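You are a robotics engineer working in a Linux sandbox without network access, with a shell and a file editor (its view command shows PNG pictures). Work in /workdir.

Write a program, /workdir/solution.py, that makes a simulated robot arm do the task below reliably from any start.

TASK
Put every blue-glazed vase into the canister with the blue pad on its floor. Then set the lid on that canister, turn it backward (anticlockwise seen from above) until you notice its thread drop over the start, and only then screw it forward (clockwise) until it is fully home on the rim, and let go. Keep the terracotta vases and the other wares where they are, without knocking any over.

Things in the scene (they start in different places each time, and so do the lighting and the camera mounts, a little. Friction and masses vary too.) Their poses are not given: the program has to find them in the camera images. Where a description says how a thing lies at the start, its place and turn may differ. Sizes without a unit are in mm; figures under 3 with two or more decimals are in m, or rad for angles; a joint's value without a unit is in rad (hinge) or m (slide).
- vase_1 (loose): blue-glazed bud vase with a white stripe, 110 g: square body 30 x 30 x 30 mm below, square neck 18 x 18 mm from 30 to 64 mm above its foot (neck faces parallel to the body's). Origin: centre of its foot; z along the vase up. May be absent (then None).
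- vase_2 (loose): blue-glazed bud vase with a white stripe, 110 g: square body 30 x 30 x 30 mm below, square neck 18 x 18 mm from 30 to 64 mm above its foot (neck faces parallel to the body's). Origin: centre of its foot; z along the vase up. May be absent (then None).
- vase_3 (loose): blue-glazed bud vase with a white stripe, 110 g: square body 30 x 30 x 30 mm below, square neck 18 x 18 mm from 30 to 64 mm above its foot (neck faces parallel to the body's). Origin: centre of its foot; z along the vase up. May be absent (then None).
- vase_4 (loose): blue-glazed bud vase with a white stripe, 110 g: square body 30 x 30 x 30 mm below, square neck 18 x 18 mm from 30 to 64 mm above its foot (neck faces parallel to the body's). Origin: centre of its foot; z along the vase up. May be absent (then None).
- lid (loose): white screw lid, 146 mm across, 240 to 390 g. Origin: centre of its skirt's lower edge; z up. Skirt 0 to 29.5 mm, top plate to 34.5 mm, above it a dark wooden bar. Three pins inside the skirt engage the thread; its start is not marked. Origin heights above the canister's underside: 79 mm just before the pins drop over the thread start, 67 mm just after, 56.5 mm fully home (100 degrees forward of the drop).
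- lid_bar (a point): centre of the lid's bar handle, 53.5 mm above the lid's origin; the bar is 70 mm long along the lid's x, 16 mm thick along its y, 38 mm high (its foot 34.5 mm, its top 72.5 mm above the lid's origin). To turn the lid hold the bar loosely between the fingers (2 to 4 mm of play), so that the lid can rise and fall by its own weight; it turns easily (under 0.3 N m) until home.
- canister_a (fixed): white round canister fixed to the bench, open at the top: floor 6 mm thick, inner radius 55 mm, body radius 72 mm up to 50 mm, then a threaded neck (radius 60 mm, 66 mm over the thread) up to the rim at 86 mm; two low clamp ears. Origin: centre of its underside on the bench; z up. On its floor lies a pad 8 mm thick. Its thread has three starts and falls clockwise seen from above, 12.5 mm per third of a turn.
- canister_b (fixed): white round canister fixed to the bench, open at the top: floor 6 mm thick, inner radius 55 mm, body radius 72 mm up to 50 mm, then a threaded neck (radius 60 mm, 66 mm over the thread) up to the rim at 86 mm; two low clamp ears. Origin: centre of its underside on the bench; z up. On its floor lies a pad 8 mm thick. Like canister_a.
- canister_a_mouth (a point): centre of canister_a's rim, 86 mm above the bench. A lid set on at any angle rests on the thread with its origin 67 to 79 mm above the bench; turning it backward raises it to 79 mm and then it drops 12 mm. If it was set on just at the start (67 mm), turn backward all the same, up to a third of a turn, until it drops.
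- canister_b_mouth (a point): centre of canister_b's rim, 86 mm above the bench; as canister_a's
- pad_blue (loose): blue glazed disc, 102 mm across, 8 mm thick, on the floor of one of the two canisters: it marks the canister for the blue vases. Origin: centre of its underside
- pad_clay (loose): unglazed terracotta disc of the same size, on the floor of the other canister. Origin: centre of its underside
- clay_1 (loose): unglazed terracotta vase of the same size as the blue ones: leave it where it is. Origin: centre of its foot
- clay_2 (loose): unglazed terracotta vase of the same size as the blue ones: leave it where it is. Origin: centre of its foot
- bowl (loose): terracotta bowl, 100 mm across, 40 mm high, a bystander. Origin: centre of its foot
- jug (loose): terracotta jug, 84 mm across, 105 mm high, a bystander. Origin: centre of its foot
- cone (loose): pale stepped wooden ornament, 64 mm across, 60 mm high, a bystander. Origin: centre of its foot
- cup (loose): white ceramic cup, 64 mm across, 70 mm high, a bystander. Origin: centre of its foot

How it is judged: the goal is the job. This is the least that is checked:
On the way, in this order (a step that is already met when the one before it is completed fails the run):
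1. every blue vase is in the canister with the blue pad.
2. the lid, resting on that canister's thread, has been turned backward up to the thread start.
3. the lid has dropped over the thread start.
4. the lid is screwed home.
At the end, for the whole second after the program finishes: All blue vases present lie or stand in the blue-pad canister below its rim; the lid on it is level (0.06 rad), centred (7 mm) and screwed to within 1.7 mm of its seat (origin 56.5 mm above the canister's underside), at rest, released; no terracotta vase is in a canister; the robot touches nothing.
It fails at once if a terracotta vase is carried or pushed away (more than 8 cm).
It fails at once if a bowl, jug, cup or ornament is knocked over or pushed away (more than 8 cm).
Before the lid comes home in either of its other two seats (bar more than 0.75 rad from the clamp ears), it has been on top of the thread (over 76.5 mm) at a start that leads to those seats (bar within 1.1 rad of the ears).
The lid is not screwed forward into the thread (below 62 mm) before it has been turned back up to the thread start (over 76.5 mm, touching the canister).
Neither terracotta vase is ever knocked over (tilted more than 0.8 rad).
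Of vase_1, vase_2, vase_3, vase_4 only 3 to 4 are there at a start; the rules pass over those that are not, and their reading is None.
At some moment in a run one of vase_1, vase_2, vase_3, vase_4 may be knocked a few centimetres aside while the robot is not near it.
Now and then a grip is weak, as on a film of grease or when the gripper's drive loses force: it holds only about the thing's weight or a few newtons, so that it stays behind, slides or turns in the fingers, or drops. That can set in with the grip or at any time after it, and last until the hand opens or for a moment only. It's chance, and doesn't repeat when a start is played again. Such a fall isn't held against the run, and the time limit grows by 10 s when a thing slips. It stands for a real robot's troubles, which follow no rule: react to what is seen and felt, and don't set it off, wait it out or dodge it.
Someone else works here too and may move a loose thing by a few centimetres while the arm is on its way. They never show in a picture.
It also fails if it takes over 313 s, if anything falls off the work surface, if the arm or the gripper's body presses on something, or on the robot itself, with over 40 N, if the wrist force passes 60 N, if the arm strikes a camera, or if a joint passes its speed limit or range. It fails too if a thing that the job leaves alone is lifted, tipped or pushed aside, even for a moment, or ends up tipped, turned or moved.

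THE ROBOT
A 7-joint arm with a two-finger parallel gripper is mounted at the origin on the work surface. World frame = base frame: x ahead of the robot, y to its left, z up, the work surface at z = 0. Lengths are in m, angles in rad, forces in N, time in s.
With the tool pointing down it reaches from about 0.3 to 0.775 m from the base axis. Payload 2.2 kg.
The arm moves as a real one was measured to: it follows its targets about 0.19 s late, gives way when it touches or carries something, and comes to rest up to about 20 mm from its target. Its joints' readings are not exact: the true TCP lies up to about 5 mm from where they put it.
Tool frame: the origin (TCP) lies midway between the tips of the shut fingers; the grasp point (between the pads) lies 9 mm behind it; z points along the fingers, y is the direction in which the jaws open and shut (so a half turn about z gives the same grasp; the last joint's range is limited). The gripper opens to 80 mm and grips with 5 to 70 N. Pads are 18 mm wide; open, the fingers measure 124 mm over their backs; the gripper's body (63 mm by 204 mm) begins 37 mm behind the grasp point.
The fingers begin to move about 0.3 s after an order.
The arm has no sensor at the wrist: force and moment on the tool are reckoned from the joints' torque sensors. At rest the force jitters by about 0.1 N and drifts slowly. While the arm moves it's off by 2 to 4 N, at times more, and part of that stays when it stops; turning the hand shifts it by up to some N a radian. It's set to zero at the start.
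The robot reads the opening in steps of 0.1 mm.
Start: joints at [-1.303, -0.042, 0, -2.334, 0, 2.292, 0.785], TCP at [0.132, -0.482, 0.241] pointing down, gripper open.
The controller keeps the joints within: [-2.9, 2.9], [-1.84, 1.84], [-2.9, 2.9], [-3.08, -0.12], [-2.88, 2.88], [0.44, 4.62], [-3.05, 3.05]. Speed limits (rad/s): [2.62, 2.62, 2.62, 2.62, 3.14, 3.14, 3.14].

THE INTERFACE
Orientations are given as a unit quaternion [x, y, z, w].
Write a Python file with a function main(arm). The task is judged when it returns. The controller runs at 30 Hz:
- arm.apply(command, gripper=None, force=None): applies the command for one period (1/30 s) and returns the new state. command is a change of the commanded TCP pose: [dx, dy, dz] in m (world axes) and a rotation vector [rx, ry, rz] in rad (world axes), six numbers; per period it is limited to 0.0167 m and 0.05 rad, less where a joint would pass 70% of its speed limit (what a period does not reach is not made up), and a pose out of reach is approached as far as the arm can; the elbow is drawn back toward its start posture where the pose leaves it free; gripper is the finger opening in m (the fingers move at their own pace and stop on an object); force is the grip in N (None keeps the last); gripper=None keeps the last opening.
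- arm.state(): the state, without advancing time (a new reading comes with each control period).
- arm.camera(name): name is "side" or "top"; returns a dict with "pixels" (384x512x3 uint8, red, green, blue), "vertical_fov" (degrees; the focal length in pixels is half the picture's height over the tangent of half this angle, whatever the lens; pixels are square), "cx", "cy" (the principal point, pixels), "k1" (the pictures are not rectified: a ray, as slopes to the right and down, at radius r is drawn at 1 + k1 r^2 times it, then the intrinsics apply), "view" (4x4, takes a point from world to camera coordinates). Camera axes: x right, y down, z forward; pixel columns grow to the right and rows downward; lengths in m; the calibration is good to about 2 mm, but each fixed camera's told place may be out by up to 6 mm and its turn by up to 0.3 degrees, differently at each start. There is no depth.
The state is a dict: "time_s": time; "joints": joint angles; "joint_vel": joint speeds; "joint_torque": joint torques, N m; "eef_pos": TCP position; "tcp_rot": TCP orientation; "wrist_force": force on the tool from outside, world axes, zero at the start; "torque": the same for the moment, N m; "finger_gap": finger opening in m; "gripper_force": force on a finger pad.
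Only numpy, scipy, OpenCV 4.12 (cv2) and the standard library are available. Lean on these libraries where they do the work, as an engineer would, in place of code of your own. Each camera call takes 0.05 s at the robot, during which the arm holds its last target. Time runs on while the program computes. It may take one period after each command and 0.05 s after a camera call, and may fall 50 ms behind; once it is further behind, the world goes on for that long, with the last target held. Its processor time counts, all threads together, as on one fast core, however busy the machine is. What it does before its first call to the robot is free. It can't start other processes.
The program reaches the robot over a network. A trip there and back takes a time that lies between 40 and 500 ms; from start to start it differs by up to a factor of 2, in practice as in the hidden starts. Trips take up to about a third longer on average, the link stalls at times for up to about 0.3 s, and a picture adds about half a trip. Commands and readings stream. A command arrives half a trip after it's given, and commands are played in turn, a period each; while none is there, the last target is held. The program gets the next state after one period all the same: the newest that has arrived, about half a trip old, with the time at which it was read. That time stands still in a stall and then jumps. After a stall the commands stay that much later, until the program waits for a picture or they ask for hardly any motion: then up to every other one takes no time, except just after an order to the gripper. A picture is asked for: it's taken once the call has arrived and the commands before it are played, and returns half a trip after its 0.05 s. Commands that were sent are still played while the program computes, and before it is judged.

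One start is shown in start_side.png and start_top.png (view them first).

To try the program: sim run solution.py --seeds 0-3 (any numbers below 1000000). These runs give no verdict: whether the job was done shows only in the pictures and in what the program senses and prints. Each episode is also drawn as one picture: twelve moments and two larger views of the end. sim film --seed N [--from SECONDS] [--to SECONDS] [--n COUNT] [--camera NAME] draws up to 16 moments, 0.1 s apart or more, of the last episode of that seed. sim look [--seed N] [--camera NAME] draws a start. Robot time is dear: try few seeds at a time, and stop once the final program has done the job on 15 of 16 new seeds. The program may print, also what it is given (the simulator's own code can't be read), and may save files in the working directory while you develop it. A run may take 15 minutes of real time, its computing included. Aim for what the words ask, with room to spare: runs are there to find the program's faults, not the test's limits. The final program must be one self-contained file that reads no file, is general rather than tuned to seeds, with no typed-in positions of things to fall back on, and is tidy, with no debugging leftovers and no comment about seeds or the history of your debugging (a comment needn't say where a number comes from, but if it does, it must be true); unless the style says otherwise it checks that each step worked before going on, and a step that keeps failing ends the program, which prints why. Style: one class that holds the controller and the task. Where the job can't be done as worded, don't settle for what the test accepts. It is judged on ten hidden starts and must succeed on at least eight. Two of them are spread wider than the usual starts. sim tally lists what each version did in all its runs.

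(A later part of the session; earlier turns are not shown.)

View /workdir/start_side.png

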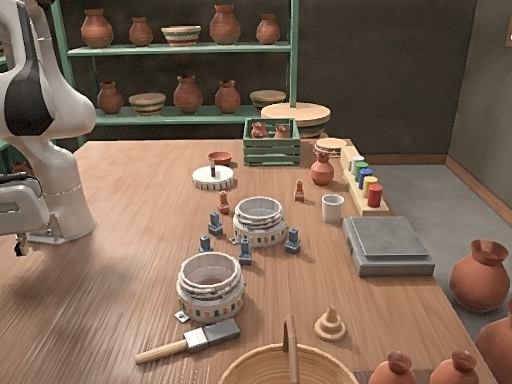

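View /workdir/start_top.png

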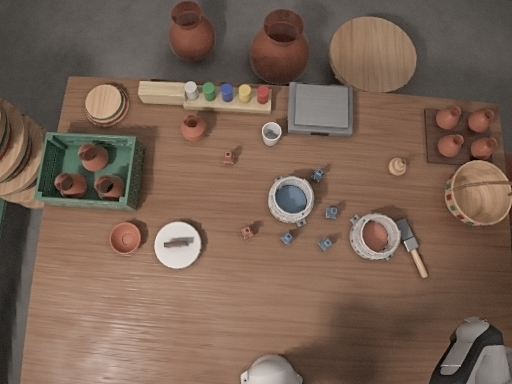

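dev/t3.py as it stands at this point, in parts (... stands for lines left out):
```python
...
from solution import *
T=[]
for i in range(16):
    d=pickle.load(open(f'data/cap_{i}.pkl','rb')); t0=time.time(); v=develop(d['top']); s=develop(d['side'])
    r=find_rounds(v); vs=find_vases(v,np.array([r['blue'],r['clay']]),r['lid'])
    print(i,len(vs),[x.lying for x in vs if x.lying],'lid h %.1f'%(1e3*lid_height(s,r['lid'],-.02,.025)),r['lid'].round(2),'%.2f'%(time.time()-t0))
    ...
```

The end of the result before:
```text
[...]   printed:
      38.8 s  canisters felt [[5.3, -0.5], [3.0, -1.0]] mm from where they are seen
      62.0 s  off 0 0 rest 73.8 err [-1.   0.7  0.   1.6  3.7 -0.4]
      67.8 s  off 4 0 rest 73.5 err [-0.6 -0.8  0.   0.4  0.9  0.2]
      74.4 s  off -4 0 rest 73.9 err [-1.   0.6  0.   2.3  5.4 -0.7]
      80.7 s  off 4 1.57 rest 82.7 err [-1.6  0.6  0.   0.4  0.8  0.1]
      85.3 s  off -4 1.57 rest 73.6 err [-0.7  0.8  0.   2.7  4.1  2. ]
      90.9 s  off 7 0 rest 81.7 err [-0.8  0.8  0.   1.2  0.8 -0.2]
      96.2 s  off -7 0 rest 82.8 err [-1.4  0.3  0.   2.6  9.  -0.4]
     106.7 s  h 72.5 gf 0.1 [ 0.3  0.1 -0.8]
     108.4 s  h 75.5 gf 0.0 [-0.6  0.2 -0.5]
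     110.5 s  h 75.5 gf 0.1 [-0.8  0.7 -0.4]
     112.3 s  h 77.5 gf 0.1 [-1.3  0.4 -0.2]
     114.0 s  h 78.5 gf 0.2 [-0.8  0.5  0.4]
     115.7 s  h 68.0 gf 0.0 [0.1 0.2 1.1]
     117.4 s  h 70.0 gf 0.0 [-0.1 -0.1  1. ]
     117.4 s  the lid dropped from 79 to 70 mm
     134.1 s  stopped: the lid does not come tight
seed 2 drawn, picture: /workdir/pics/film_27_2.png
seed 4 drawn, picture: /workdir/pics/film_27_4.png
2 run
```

```bash
cd /workdir; python3 dev/show.py data/t_4.pkl 100 136; cp /tmp/b.png /tmp/b2.png;  python3 dev/show.py data/t_2.pkl 96 127
```

View /tmp/b.png

View /tmp/b2.png

View /workdir/pics/film_27_2.png

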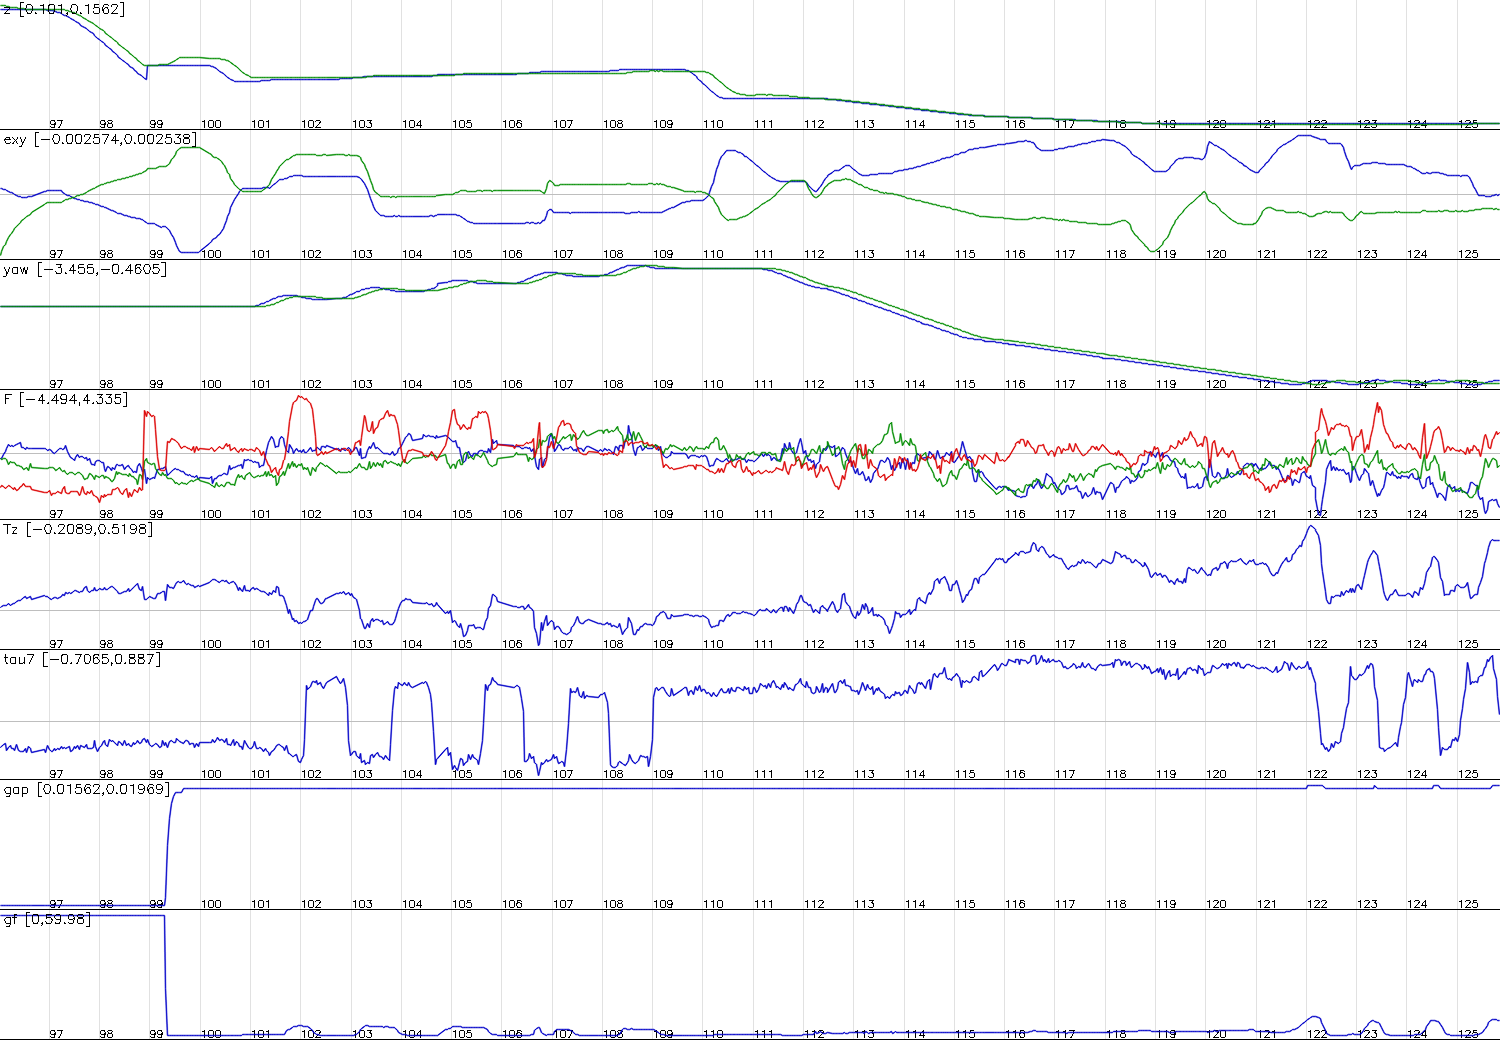

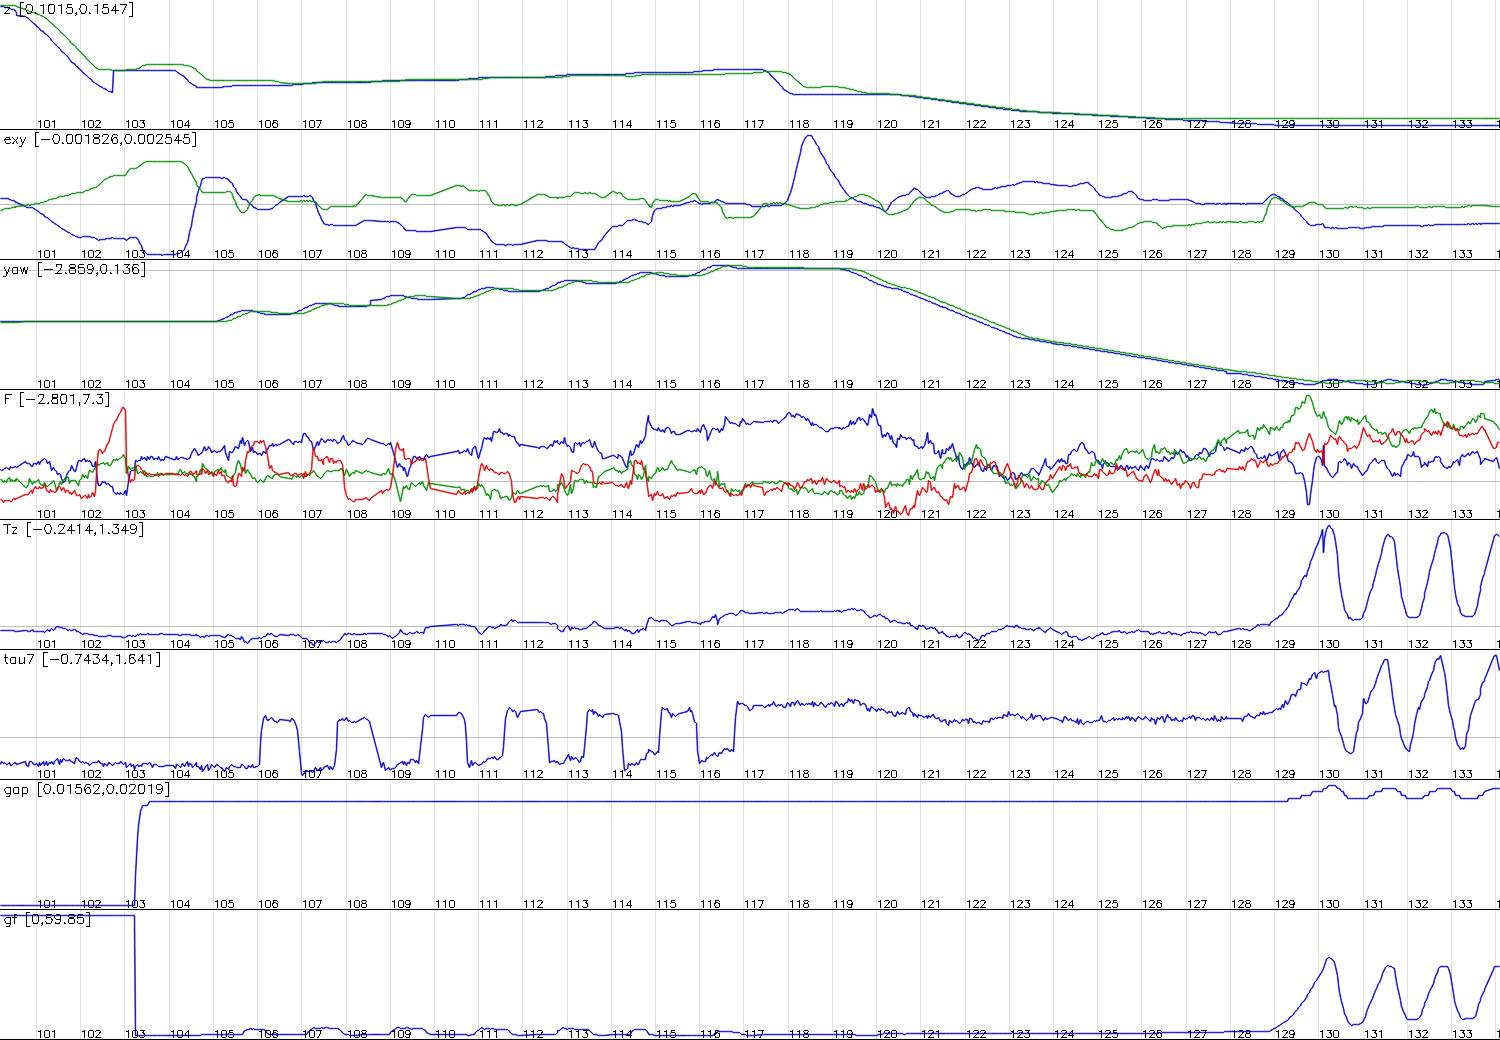

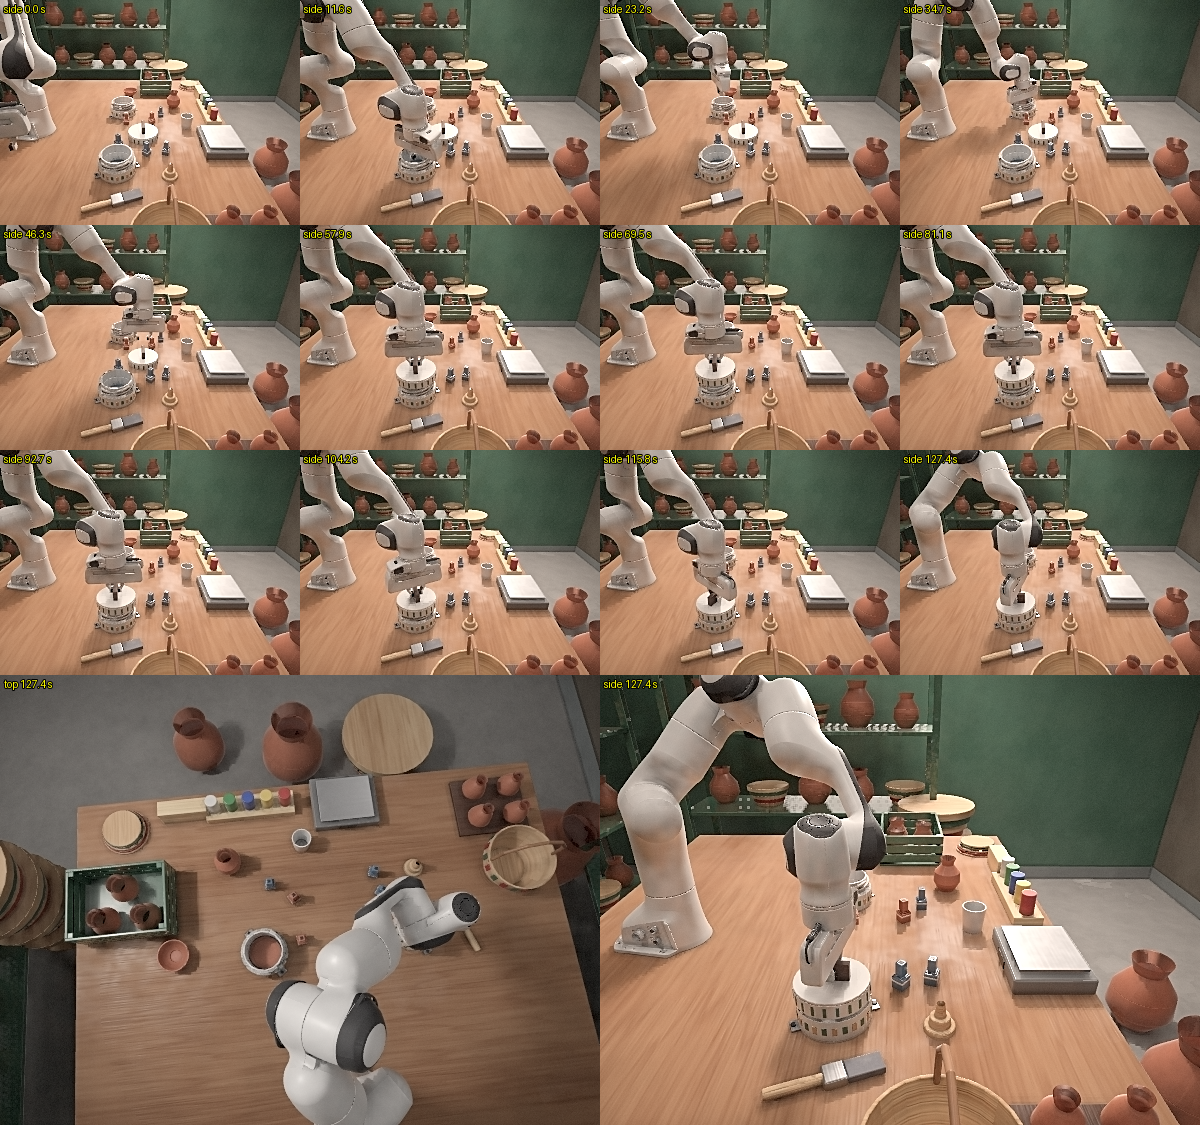

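```bash
cd /workdir; python3 - <<'E'
s=open('solution.py').read()
def rep(a,b):
    global s
    assert s.count(a)==1,(s.count(a),a); s=s.replace(a,b)
rep("LOOSE_GAP = BAR_WIDTH + 0.0035","LOOSE_GAP = BAR_WIDTH + 0.0028")
rep("def lid_height(",'''def find_bar(view, z):
    """Centre of the dark bar between two white strips, however the lid lies, supposing it is at height z."""
    tint = plan_view(view, view.tint, z)
    paleness = np.minimum(tint, -0.05) + 0.5 * plan_view(view, view.shade, z)
    white = ((tint > 0.45 * np.median(tint)) & (tint < 0.06)).astype(np.float32)
    offsets = np.moveaxis(np.mgrid[-25:26, -25:26], 0, -1) * CELL
    score = np.zeros_like(tint)
    for angle in np.arange(12) * np.pi / 12:
        along, across = np.abs(offsets @ heading(angle)), offsets @ heading(angle + np.pi / 2)
        bar, left, right = (((along < 0.034) & (np.abs(across - side) < 0.007)).astype(np.float32)
                            for side in (0, 0.028, -0.028))
        flanks = [cv2.filter2D(paleness, -1, k / k.sum()) for k in (left, right)]
        on_white = cv2.filter2D(white, -1, (left + right) / (left + right).sum()) > 0.8
        score = np.maximum(score, (np.minimum(*flanks) - cv2.filter2D(paleness, -1, bar / bar.sum())) * on_white)
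    cells = peaks(score, 0.1, 0.12)
    return BENCH[cells[0]] if cells else None


def lid_height(''')
rep('''    """The blue vases outside the canisters, standing or lying, on the bench or on the lid."""''',
    '''    """The blue vases outside the first canister, standing or lying: on the bench, on the lid or in the second."""''')
rep("distance(xy, canisters).min() < 0.075:","distance(xy, canisters[0]) < 0.075:")
rep('''        on_lid = lid is not None and distance(xy, lid) < LID_RADIUS
        standing, lying = (fit_vase(view, xy, pose, on_lid * LID_PLATE) for pose in (False, True))''',
'''        floor = 0.0
        if distance(xy, canisters[1]) < 0.075:
            floor = PAD_TOP
        elif lid is not None and distance(xy, lid) < LID_RADIUS + 0.005:
            floor = LID_PLATE
        if floor and blueness < 0.1:
            continue
        standing, lying = (fit_vase(view, xy, pose, floor) for pose in (False, True))''')
rep("if blueness > 0.06 or (standing.misfit < 0.87 * lying.misfit and not on_lid):","if blueness > 0.06 or standing.misfit < 0.87 * lying.misfit:")
rep('''        self.slots = list(self.roomy_yaw(self.seen[0], SLOT_RADIUS) + np.array([0, 2, 1, 3]) * np.pi / 2)
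''','''        cross = self.roomy_yaw(self.seen[0], SLOT_RADIUS)
        self.slots = [(cross + quarter * np.pi / 2, SLOT_RADIUS) for quarter in (0, 2, 1, 3)] + [(cross, 0.0)]
''')
rep("self.slots = []  # headings of the free places in the canister","self.slots = []  # free places in the canister, as (heading, radius) from its axis")
rep("ENTRY_RADIUS, SLOT_RADIUS = 0.029, 0.033  # a vase's distance from the canister's axis","SLOT_RADIUS = 0.033  # a vase's distance from the canister's axis")
a=s.index("    # ------------------------------------------------------------ carrying"); b=s.index("def main(arm)")
s=s[:a]+'''    # ------------------------------------------------------------ carrying

    def holds(self, width):
        return abs(self.state["finger_gap"] - width) < 0.005

    def grip_and_lift(self, width, z):
        """Shut the fingers on a thing of that width and lift it to z; False if it does not come along."""
        opening, start = self.gap, self.goal[2]

        def weak():
            return not self.holds(width) or self.state["gripper_force"] < GRIP_FORCE / 3

        for _ in range(2):
            self.set_jaws(0.0, GRIP_FORCE)
            if not weak():
                if self.move(z=z, speed=0.11, stop=weak):
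                    return True
                if self.holds(width):
                    self.lower(start, speed=0.08)
                break
            self.set_jaws(opening, 20)
        self.report(f"the grip failed: {self.state['finger_gap'] * 1000:.1f} mm, {self.state['gripper_force']:.0f} N")
        self.set_jaws(opening, 20)
        return False

    def pick(self, seen, yaw, z, width, radius):
        """Go to a thing, check that it is still there, grip it at height z and lift it; False if that fails."""
        xy = self.to_arm(seen)
        self.gap, self.force = min(width + 0.020, 0.08), 20
        self.go_over(xy, self.handy_yaw(xy, yaw, np.pi), max(HOVER_Z, z + 0.05))
        confirmed = self.doubted is not None and distance(self.doubted, seen) < 0.004
        if not confirmed and has_changed(self.side, self.picture("side"), seen, radius):
            self.report("something has moved since the last look")
            self.doubted = seen
            return False
        if self.lower(z, limit=4.5) > z + 0.006:
            self.report("the hand is blocked on its way down")
            return False
        return self.grip_and_lift(width, TRAVEL_Z + max(z - BAR_GRIP_Z, 0))

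    def carry(self, xy, yaw, z, width, speed):
        """Carry the load to xy, over free bench as far as may be, and down to z; False if it is lost."""
        clutter = np.minimum(clutter_plan(self.top), 1) + 3 * (distance(BENCH, self.seen[1]) < 0.10)
        clutter = ring_mean(clutter.astype(np.float32), 0, 0.03)
        start = self.goal[:2]

        def cost(bow):
            path = curve(start, xy, bow, np.linspace(0, 1, 30))
            radius = np.linalg.norm(path, axis=1)
            outside = max(min(0.34, radius[0]) - radius.min(), radius.max() - max(0.72, radius[0], radius[-1]), 0)
            return (plan_at(clutter, path[1:]) + 0.5) @ distance(path[1:], path[:-1]) + 100 * outside

        def lost():
            return not self.holds(width)

        bow = min(np.linspace(-0.16, 0.16, 9)[:, None] * heading(bearing(xy - start) + np.pi / 2), key=cost)
        if self.move(xy, yaw=yaw, speed=speed, bow=bow, stop=lost) and self.move(z=z, speed=0.08, stop=lost):
            self.settle(sink=0.006)
        if lost():
            self.report("the load slipped out of the fingers")
        return not lost()

    def set_aside(self, z, width):
        """Put the load down on the nearest free bench, from where it can be picked up properly."""
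        clutter = ndimage.binary_opening(clutter_plan(self.top) > 0.5, iterations=2)
        room = np.minimum(ndimage.distance_transform_edt(~clutter) * CELL, 0.125)
        radius = np.linalg.norm(BENCH, axis=-1)
        usable = (BENCH[..., 0] > 0.33) & (radius < 0.68) & (BENCH[..., 1] > -0.7 * BENCH[..., 0])
        cost = np.where(usable, distance(BENCH, self.goal[:2]) - 30 * room, np.inf)
        xy = self.to_arm(BENCH.reshape(-1, 2)[np.argmin(cost)])
        if self.carry(xy, self.handy_yaw(xy, self.goal[3], np.pi), z + 0.05, width, 0.22):
            self.lower(z, limit=7)
        self.set_jaws(min(width + 0.03, 0.08), 20)

    # ------------------------------------------------------------ vases

    def survey(self):
        self.look()
        return find_vases(self.top, self.seen, find_rounds(self.top).get("lid"))

    def plan_grip(self, vase):
        """The least crowded way to grip a vase, as (cost, place, yaw, height, width)."""
        clutter = clutter_plan(self.top, vase)
        if vase.lying:
            along = heading(vase.yaw)
            grips = [(0.0, vase.xy + BODY_GRIP_SHIFT * along, vase.yaw, BODY_GRIP_Z, VASE_BODY),
                     (0.1, vase.xy + (VASE_HEIGHT - VASE_BODY) / 2 * along, vase.yaw + np.pi / 2, 0.014, VASE_HEIGHT)]
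        else:
            grips = [(0.0, vase.xy, vase.yaw + turn, NECK_GRIP_Z, VASE_NECK) for turn in (0, np.pi / 2)]
        weights = (3, 4) if vase.lying else (3, 0.5)  # at a lying vase the gripper's body comes low as well
        return min(((cost + np.dot(weights, crowding(clutter, xy, yaw, width + 0.02)), xy, yaw, vase.floor + z, width)
                    for cost, xy, yaw, z, width in grips), key=lambda grip: grip[0])

    def stow(self, neck, z, width):
        """Set the held vase down in a free slot.  neck: a lying vase's heading from the hand's yaw, else None."""
        for slot in list(self.slots):
            angle, radius = slot
            if neck is None:
                yaw = self.handy_yaw(self.felt[0], angle, np.pi)
            else:  # the neck points at the canister's axis
                middle = bearing(self.felt[0]) + np.pi / 4
                yaw = middle + wrap(angle + np.pi - neck - middle, 2 * np.pi)
                radius -= BODY_GRIP_SHIFT
                if abs(yaw - middle) > 2.8 and len(self.slots) > 2:
                    continue
            entry, place = (self.felt[0] + r * heading(angle) for r in (0.88 * radius, radius))
            # In the middle, the last resort, the fingers must stay above the other vases.
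            rest = max(z + PAD_TOP, DEEPEST_Z) if radius > 0 else PAD_TOP + VASE_HEIGHT + 0.004
            if not self.carry(entry, yaw, RIM + 0.016 + z, width, 0.24):
                if distance(self.state["eef_pos"][:2], entry) < 0.02:
                    self.slots.remove(slot)
                return
            short = self.lower(rest - 0.002, place) - rest
            # A vase that has slid down in the fingers arrives early, but by less than the length gripped.
            if short < (0.014 if radius > 0 else 0.006) or not self.holds(width):
                self.slots.remove(slot)
                self.set_jaws(width + 0.005, 20)
                self.move(entry, RIM + 0.02, speed=0.08)
                self.report("a vase is in the canister")
                return
            self.report(f"the vase is blocked {short * 1000:.0f} mm above its place")
            self.move(entry, RIM + 0.016 + z, speed=0.08)
        raise RuntimeError("no room for the vase in the canister")

    def pack_vases(self):
        vases, failures = self.survey(), 0
        self.report(f"{len(vases)} blue vases")
        if not vases:
            raise RuntimeError("cannot see any blue vase")
        while vases:
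            if failures > TRIES:
                raise RuntimeError(f"cannot get the last {len(vases)} vase(s) into the canister")
            vase, (_, xy, yaw, z, width) = min(((v, self.plan_grip(v)) for v in vases),
                                               key=lambda plan: 10 * plan[0].lying + plan[1][0])
            if self.pick(xy, yaw, z, width, 0.035 if vase.lying else 0.02):
                if width == VASE_HEIGHT:
                    self.set_aside(z - vase.floor, width)
                else:
                    self.stow(vase.yaw - self.goal[3] if vase.lying else None, z - vase.floor, width)
            left, vases = len(vases), self.survey()
            failures = 0 if len(vases) < left else failures + 1
        self.report("no blue vase is left outside")

    # ------------------------------------------------------------ lid

    def lift_lid_away(self):
        """Take the bar that is between the open fingers and lay the lid flat on the bench."""
        if self.grip_and_lift(BAR_WIDTH, self.goal[2] + 0.012):
            hanging = self.mean("wrist_force")[2]
            if not self.move(z=0.20, speed=0.05, stop=lambda: self.state["wrist_force"][2] < hanging - 15):
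                self.set_jaws(0.05, 20)
                raise RuntimeError("the lid is stuck")
            self.set_aside(0.036, BAR_WIDTH)

    def rescue_lid(self, bar):
        """Feel for the bar of a lid that has fallen on a canister or leans on something, and lay the lid flat."""
        self.report("the lid does not lie flat on the bench")
        z = np.interp(distance(bar, self.seen).min(), [0.06, 0.15], [0.14, 0.07])
        eye = self.top.eye
        seen = eye[:2] + (bar - eye[:2]) * (eye[2] - z) / (eye[2] - 0.06)
        xy = self.to_arm(seen)
        self.gap, self.force = 0.05, 20
        self.move(xy, 0.20, self.handy_yaw(xy, bar_angle(self.top, seen, z - 0.06), np.pi))
        self.settle(0.003)
        self.move(z=self.lower(0.045, limit=4) + 0.004, speed=0.03)
        self.lift_lid_away()

    def fetch_lid(self):
        """Pick the lid up from the bench; False if it is not in the hand."""
        seen, bar = find_rounds(self.top).get("lid"), find_bar(self.top, 0.06)
        if seen is not None and distance(seen, self.seen).min() > 0.14 and (bar is None or distance(seen, bar) < 0.01):
            return self.pick(seen, bar_angle(self.top, seen, 0), BAR_GRIP_Z, BAR_WIDTH, LID_RADIUS)
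        if bar is None:
            self.report("cannot see the lid")
        else:
            self.rescue_lid(bar)
        return False

    def set_lid_on(self):
        """Rest the held lid on the thread and loosen the grip; False if it is lost on the way."""
        centre = self.felt[0]
        yaw = bearing(centre) + 0.1  # leaves the last joint room for both turns
        if not self.carry(centre, yaw, BAR_GRIP_Z + RIM + 0.016, BAR_WIDTH, 0.2):
            return False
        held = self.state["eef_pos"][2] - BAR_GRIP_Z
        self.bias = lid_height(self.picture("side"), centre, held - 0.025, held + 0.015) - held
        # Off centre, the skirt catches on the thread just above the highest proper rest.
        for shift in (0, 0.0035, -0.0035, 0.0035j, -0.0035j, 0):
            if not self.holds(BAR_WIDTH):
                return False
            if self.goal[2] < BAR_GRIP_Z + held - 0.003:
                self.move(z=self.goal[2] + 0.008, speed=0.03)
                self.move(centre + shift.real * heading(yaw) + shift.imag * heading(yaw + np.pi / 2))
                self.settle(seconds=1.5)
            rest = self.lower(BAR_GRIP_Z + THREAD_LOW - 0.004, speed=0.02, limit=4.5) - BAR_GRIP_Z
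            self.report(f"the lid rests {rest * 1000:.1f} mm high")
            if rest < THREAD_TOP + 0.0015:
                break
        if not self.holds(BAR_WIDTH):
            return False
        self.set_jaws(LOOSE_GAP, GRIP_FORCE)
        self.move(centre)
        return True

    def watch_lid(self):
        """The lid's height on the canister, by the side camera."""
        self.wait(0.25)
        low, high = THREAD_HOME - 0.010 + self.bias, THREAD_TOP + 0.016 + self.bias
        return lid_height(self.picture("side"), self.felt[0], low, high) - self.bias

    def bar_resists(self):
        return self.state["gripper_force"] > 25

    def bar_pries(self):
        return self.state["finger_gap"] > LOOSE_GAP + 0.003

    def renew_hold(self):
        """Open and shut the fingers if the bar has forced them apart."""
        if self.bar_pries():
            self.report("the bar has turned in the fingers")
            self.set_jaws(self.state["finger_gap"] + 0.012, GRIP_FORCE)
            self.set_jaws(LOOSE_GAP, GRIP_FORCE)

    def nudge_back(self):
        """Turn the lid backward by one step and ease off, so that it lies free; False if it is jammed.

        While it is being turned the bar sticks to the pads, so the hand climbs with the thread.
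        """
        self.move(z=self.goal[2] + SLOPE * TURN_STEP, yaw=self.goal[3] + TURN_STEP + EASE_OFF)
        self.move(yaw=self.goal[3] - EASE_OFF)
        if self.bar_resists() and self.wait(0.6, lambda: not self.bar_resists()):
            return False
        self.renew_hold()
        return True

    def turn_back(self):
        """Turn the lid backward until it is seen to drop over the thread start; returns its height, or None."""
        heights = [self.watch_lid()]
        while self.state["joints"][6] > -2.65:
            if len(heights) == 1:
                self.move(z=np.clip(heights[0], THREAD_LOW, THREAD_TOP) + BAR_TURN_Z, speed=0.03)
                self.settle(0.002, 1.5)
            if not self.nudge_back():
                break
            heights.append(self.watch_lid())
            # The drop counts once it has lasted a further step, which takes all three pins past their starts.
            if len(heights) > 2 and max(heights[-2:]) < max(heights[-5:-2]) - 0.005 \\
                    and heights[-1] < max(heights[-5:-2]) - 0.007:
                self.report("lid heights in mm: " + " ".join(f"{h * 1000:.0f}" for h in heights))
                if len(heights) > 4:
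                    self.report("the lid has dropped over the thread start")
                    return heights[-1]
                heights = heights[-1:]  # it fell before it had really been turned: go on to the next start
        self.report("no drop in the lid heights " + " ".join(f"{h * 1000:.0f}" for h in heights))
        return None

    def screw_home(self, dropped):
        """Turn the lid forward until it resists, let go, and check that it has gone down the whole thread."""
        start = self.goal[3]

        def follow(turn):
            return max(THREAD_LOW + 0.002 - SLOPE * max(turn - 0.6, 0), THREAD_HOME) + BAR_TURN_Z

        self.move(z=follow(0), speed=0.03)
        self.settle(0.002, 1.5)
        for _ in range(TRIES):
            while not (self.bar_resists() or self.bar_pries() or self.state["joints"][6] > 2.9
                       or start - self.goal[3] > 3.6):
                turn = start - self.goal[3]
                turn += PERIOD * (0.45 if turn < 2.1 else 0.18)
                self.goal = np.r_[self.goal[:2], follow(turn), start - turn]
                self.tick()
            tight, turn = self.bar_resists(), start - self.goal[3] + self.error(self.goal)[5]
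            self.move(yaw=start - turn + 0.06)
            if tight or not self.bar_pries():
                break
            self.renew_hold()
        self.set_jaws(0.04, 20)
        descent = dropped - np.median([self.watch_lid() for _ in range(3)])
        self.report(f"{'tight' if tight else 'still loose'} after {np.degrees(turn):.0f} degrees of the hand, "
                    f"{descent * 1000:.1f} mm lower")
        if tight and turn > 2.0 and descent > 0.007:
            return True
        self.set_jaws(LOOSE_GAP, GRIP_FORCE)
        self.move(z=follow(0), yaw=start, spin=0.5)
        return False

    def close_canister(self):
        for _ in range(TRIES + 2):
            if self.fetch_lid() and self.set_lid_on():
                dropped = self.turn_back()
                if dropped is not None and self.screw_home(dropped):
                    self.rise()
                    return
                self.set_jaws(0.04, 20)
                self.move(yaw=self.goal[3] - 0.2)
                self.lift_lid_away()
            self.look()
        raise RuntimeError("cannot screw the lid on")

    def run(self):
        self.calibrate()
        self.pack_vases()
        self.close_canister()
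        self.report("done: the lid is home")


'''+s[b:]
rep("TRIES = 4","GRIP_FORCE = 55\nTRIES = 4")
rep("SLOT_RADIUS = 0.033","BODY_GRIP_SHIFT = 0.006  # a lying vase is gripped this far from its body's centre, towards the neck\nSLOT_RADIUS = 0.033")
rep("        self.slots = []  #","        self.doubted = None  # the last place where the side camera reported a change\n        self.bias = 0.0  # the side camera's error in the lid's height\n        self.slots = []  #")
open('solution.py','w').write(s)
E
cat > dev/t5.py <<'E'
import sys,pickle,time,glob; sys.path[:0]=['.']
from solution import *
def f(i):
    d=pickle.load(open(f'data/cap_{i}.pkl','rb')); t0=time.time(); v=develop(d['top'])
    r=find_rounds(v)
    if len(r)<3: return f'{i} MISSING {r}'
    vs=find_vases(v,np.array([r['blue'],r['clay']]),r['lid']); b=find_bar(v,.06)
    return f"{i} n={len(vs)} {[(x.lying,x.floor) for x in vs if x.lying or x.floor]} bar {None if b is None else round(distance(b,r['lid'])*1e3,1)} lid-can {distance(r['lid'],[r['blue'],r['clay']]).min():.3f} rmax {max(np.hypot(*p) for p in [*r.values()]+[x.xy for x in vs]):.2f} t {time.time()-t0:.2f}"
from multiprocessing import Pool
for x in Pool(4).map(f,range(int(sys.argv[1]),int(sys.argv[2]))): print(x)
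E
dev/run.sh dev/cap.py 16-47 cap | tail -1; OMP_NUM_THREADS=1 python3 dev/t5.py 0 48; python3 - <<'E'
import pickle,cv2,numpy as np
for k in (1,2):
    ims=[pickle.load(open(f'data/cap_{i}.pkl','rb'))['top']['pixels'][np.s_[100:310,110:450]][...,::-1].copy() for i in range(16*k,16*k+16)]
    for j,im in enumerate(ims): cv2.putText(im,str(16*k+j),(3,200),0,.6,(255,255,255))
    cv2.imwrite(f'/tmp/m{k}.png',cv2.resize(np.vstack([np.hstack(ims[i*4:i*4+4]) for i in range(4)]),None,fx=1.4,fy=1.4))
E
```

View /tmp/m1.png

View /tmp/m2.png

```text
32 run
0 n=4 [] bar 7.2 lid-can 0.366 rmax 0.68 t 1.12
1 n=4 [] bar 527.8 lid-can 0.349 rmax 0.67 t 1.15
2 n=4 [] bar 1.3 lid-can 0.261 rmax 0.66 t 1.00
3 n=4 [] bar 2.4 lid-can 0.363 rmax 0.71 t 1.06
4 n=3 [] bar 1.0 lid-can 0.262 rmax 0.65 t 1.03
5 n=4 [] bar 3.5 lid-can 0.402 rmax 0.67 t 1.01
6 n=3 [] bar 2.8 lid-can 0.311 rmax 0.71 t 0.98
7 n=4 [] bar 9.4 lid-can 0.266 rmax 0.71 t 1.05
8 n=3 [] bar 3.5 lid-can 0.223 rmax 0.69 t 0.93
9 n=4 [] bar 3.3 lid-can 0.432 rmax 0.69 t 1.05
10 n=4 [] bar 3.5 lid-can 0.217 rmax 0.72 t 1.05
11 n=3 [] bar 0.7 lid-can 0.244 rmax 0.69 t 0.96
12 n=4 [] bar 2.9 lid-can 0.228 rmax 0.68 t 0.99
13 n=3 [] bar 1.4 lid-can 0.505 rmax 0.70 t 0.97
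14 n=4 [] bar 548.9 lid-can 0.323 rmax 0.67 t 1.02
15 n=4 [] bar 2.0 lid-can 0.489 rmax 0.66 t 0.97
16 n=3 [] bar 1.4 lid-can 0.243 rmax 0.64 t 0.95
17 n=3 [] bar 6.7 lid-can 0.349 rmax 0.68 t 0.97
18 n=3 [] bar 7.3 lid-can 0.240 rmax 0.72 t 0.92
19 n=3 [] bar 2.4 lid-can 0.205 rmax 0.71 t 0.95
20 n=3 [] bar 2.2 lid-can 0.267 rmax 0.70 t 0.84
21 n=4 [] bar 1.4 lid-can 0.410 rmax 0.64 t 0.98
22 n=4 [] bar 4.4 lid-can 0.202 rmax 0.65 t 1.05
23 n=3 [] bar 6.6 lid-can 0.203 rmax 0.72 t 0.94
24 n=3 [] bar 1.2 lid-can 0.199 rmax 0.69 t 0.84
25 n=3 [] bar 6.0 lid-can 0.380 rmax 0.67 t 0.95
26 n=4 [] bar 526.3 lid-can 0.479 rmax 0.68 t 1.08
27 n=3 [] bar 6.9 lid-can 0.270 rmax 0.69 t 0.94
28 n=3 [] bar 92.4 lid-can 0.187 rmax 0.70 t 0.97
29 n=3 [] bar 4.2 lid-can 0.286 rmax 0.72 t 0.96
30 n=4 [] bar 8.6 lid-can 0.258 rmax 0.63 t 1.02
31 n=3 [] bar 1.4 lid-can 0.327 rmax 0.72 t 0.91
32 n=4 [] bar 3.0 lid-can 0.292 rmax 0.68 t 0.92
33 n=4 [] bar 3.4 lid-can 0.311 rmax 0.68 t 1.01
34 n=4 [] bar 3.5 lid-can 0.349 rmax 0.71 t 0.96
35 n=3 [] bar 1.9 lid-can 0.577 rmax 0.69 t 0.79
36 n=3 [] bar 4.1 lid-can 0.274 rmax 0.68 t 1.09
37 n=3 [] bar 1.2 lid-can 0.210 rmax 0.63 t 0.97
38 n=3 [] bar 11.4 lid-can 0.372 rmax 0.72 t 0.97
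39 n=4 [] bar 5.0 lid-can 0.337 rmax 0.67 t 1.06
40 n=3 [] bar 490.5 lid-can 0.225 rmax 0.70 t 0.88
41 n=3 [] bar 9.0 lid-can 0.271 rmax 0.69 t 0.89
42 n=4 [] bar 5.1 lid-can 0.244 rmax 0.68 t 0.98
43 n=3 [] bar 3.0 lid-can 0.237 rmax 0.65 t 0.98
44 n=3 [] bar 3.4 lid-can 0.292 rmax 0.65 t 0.90
45 n=3 [] bar 1.0 lid-can 0.355 rmax 0.68 t 0.95
46 n=3 [] bar 2.6 lid-can 0.235 rmax 0.71 t 0.96
47 n=4 [] bar 8.9 lid-can 0.313 rmax 0.67 t 0.94
```

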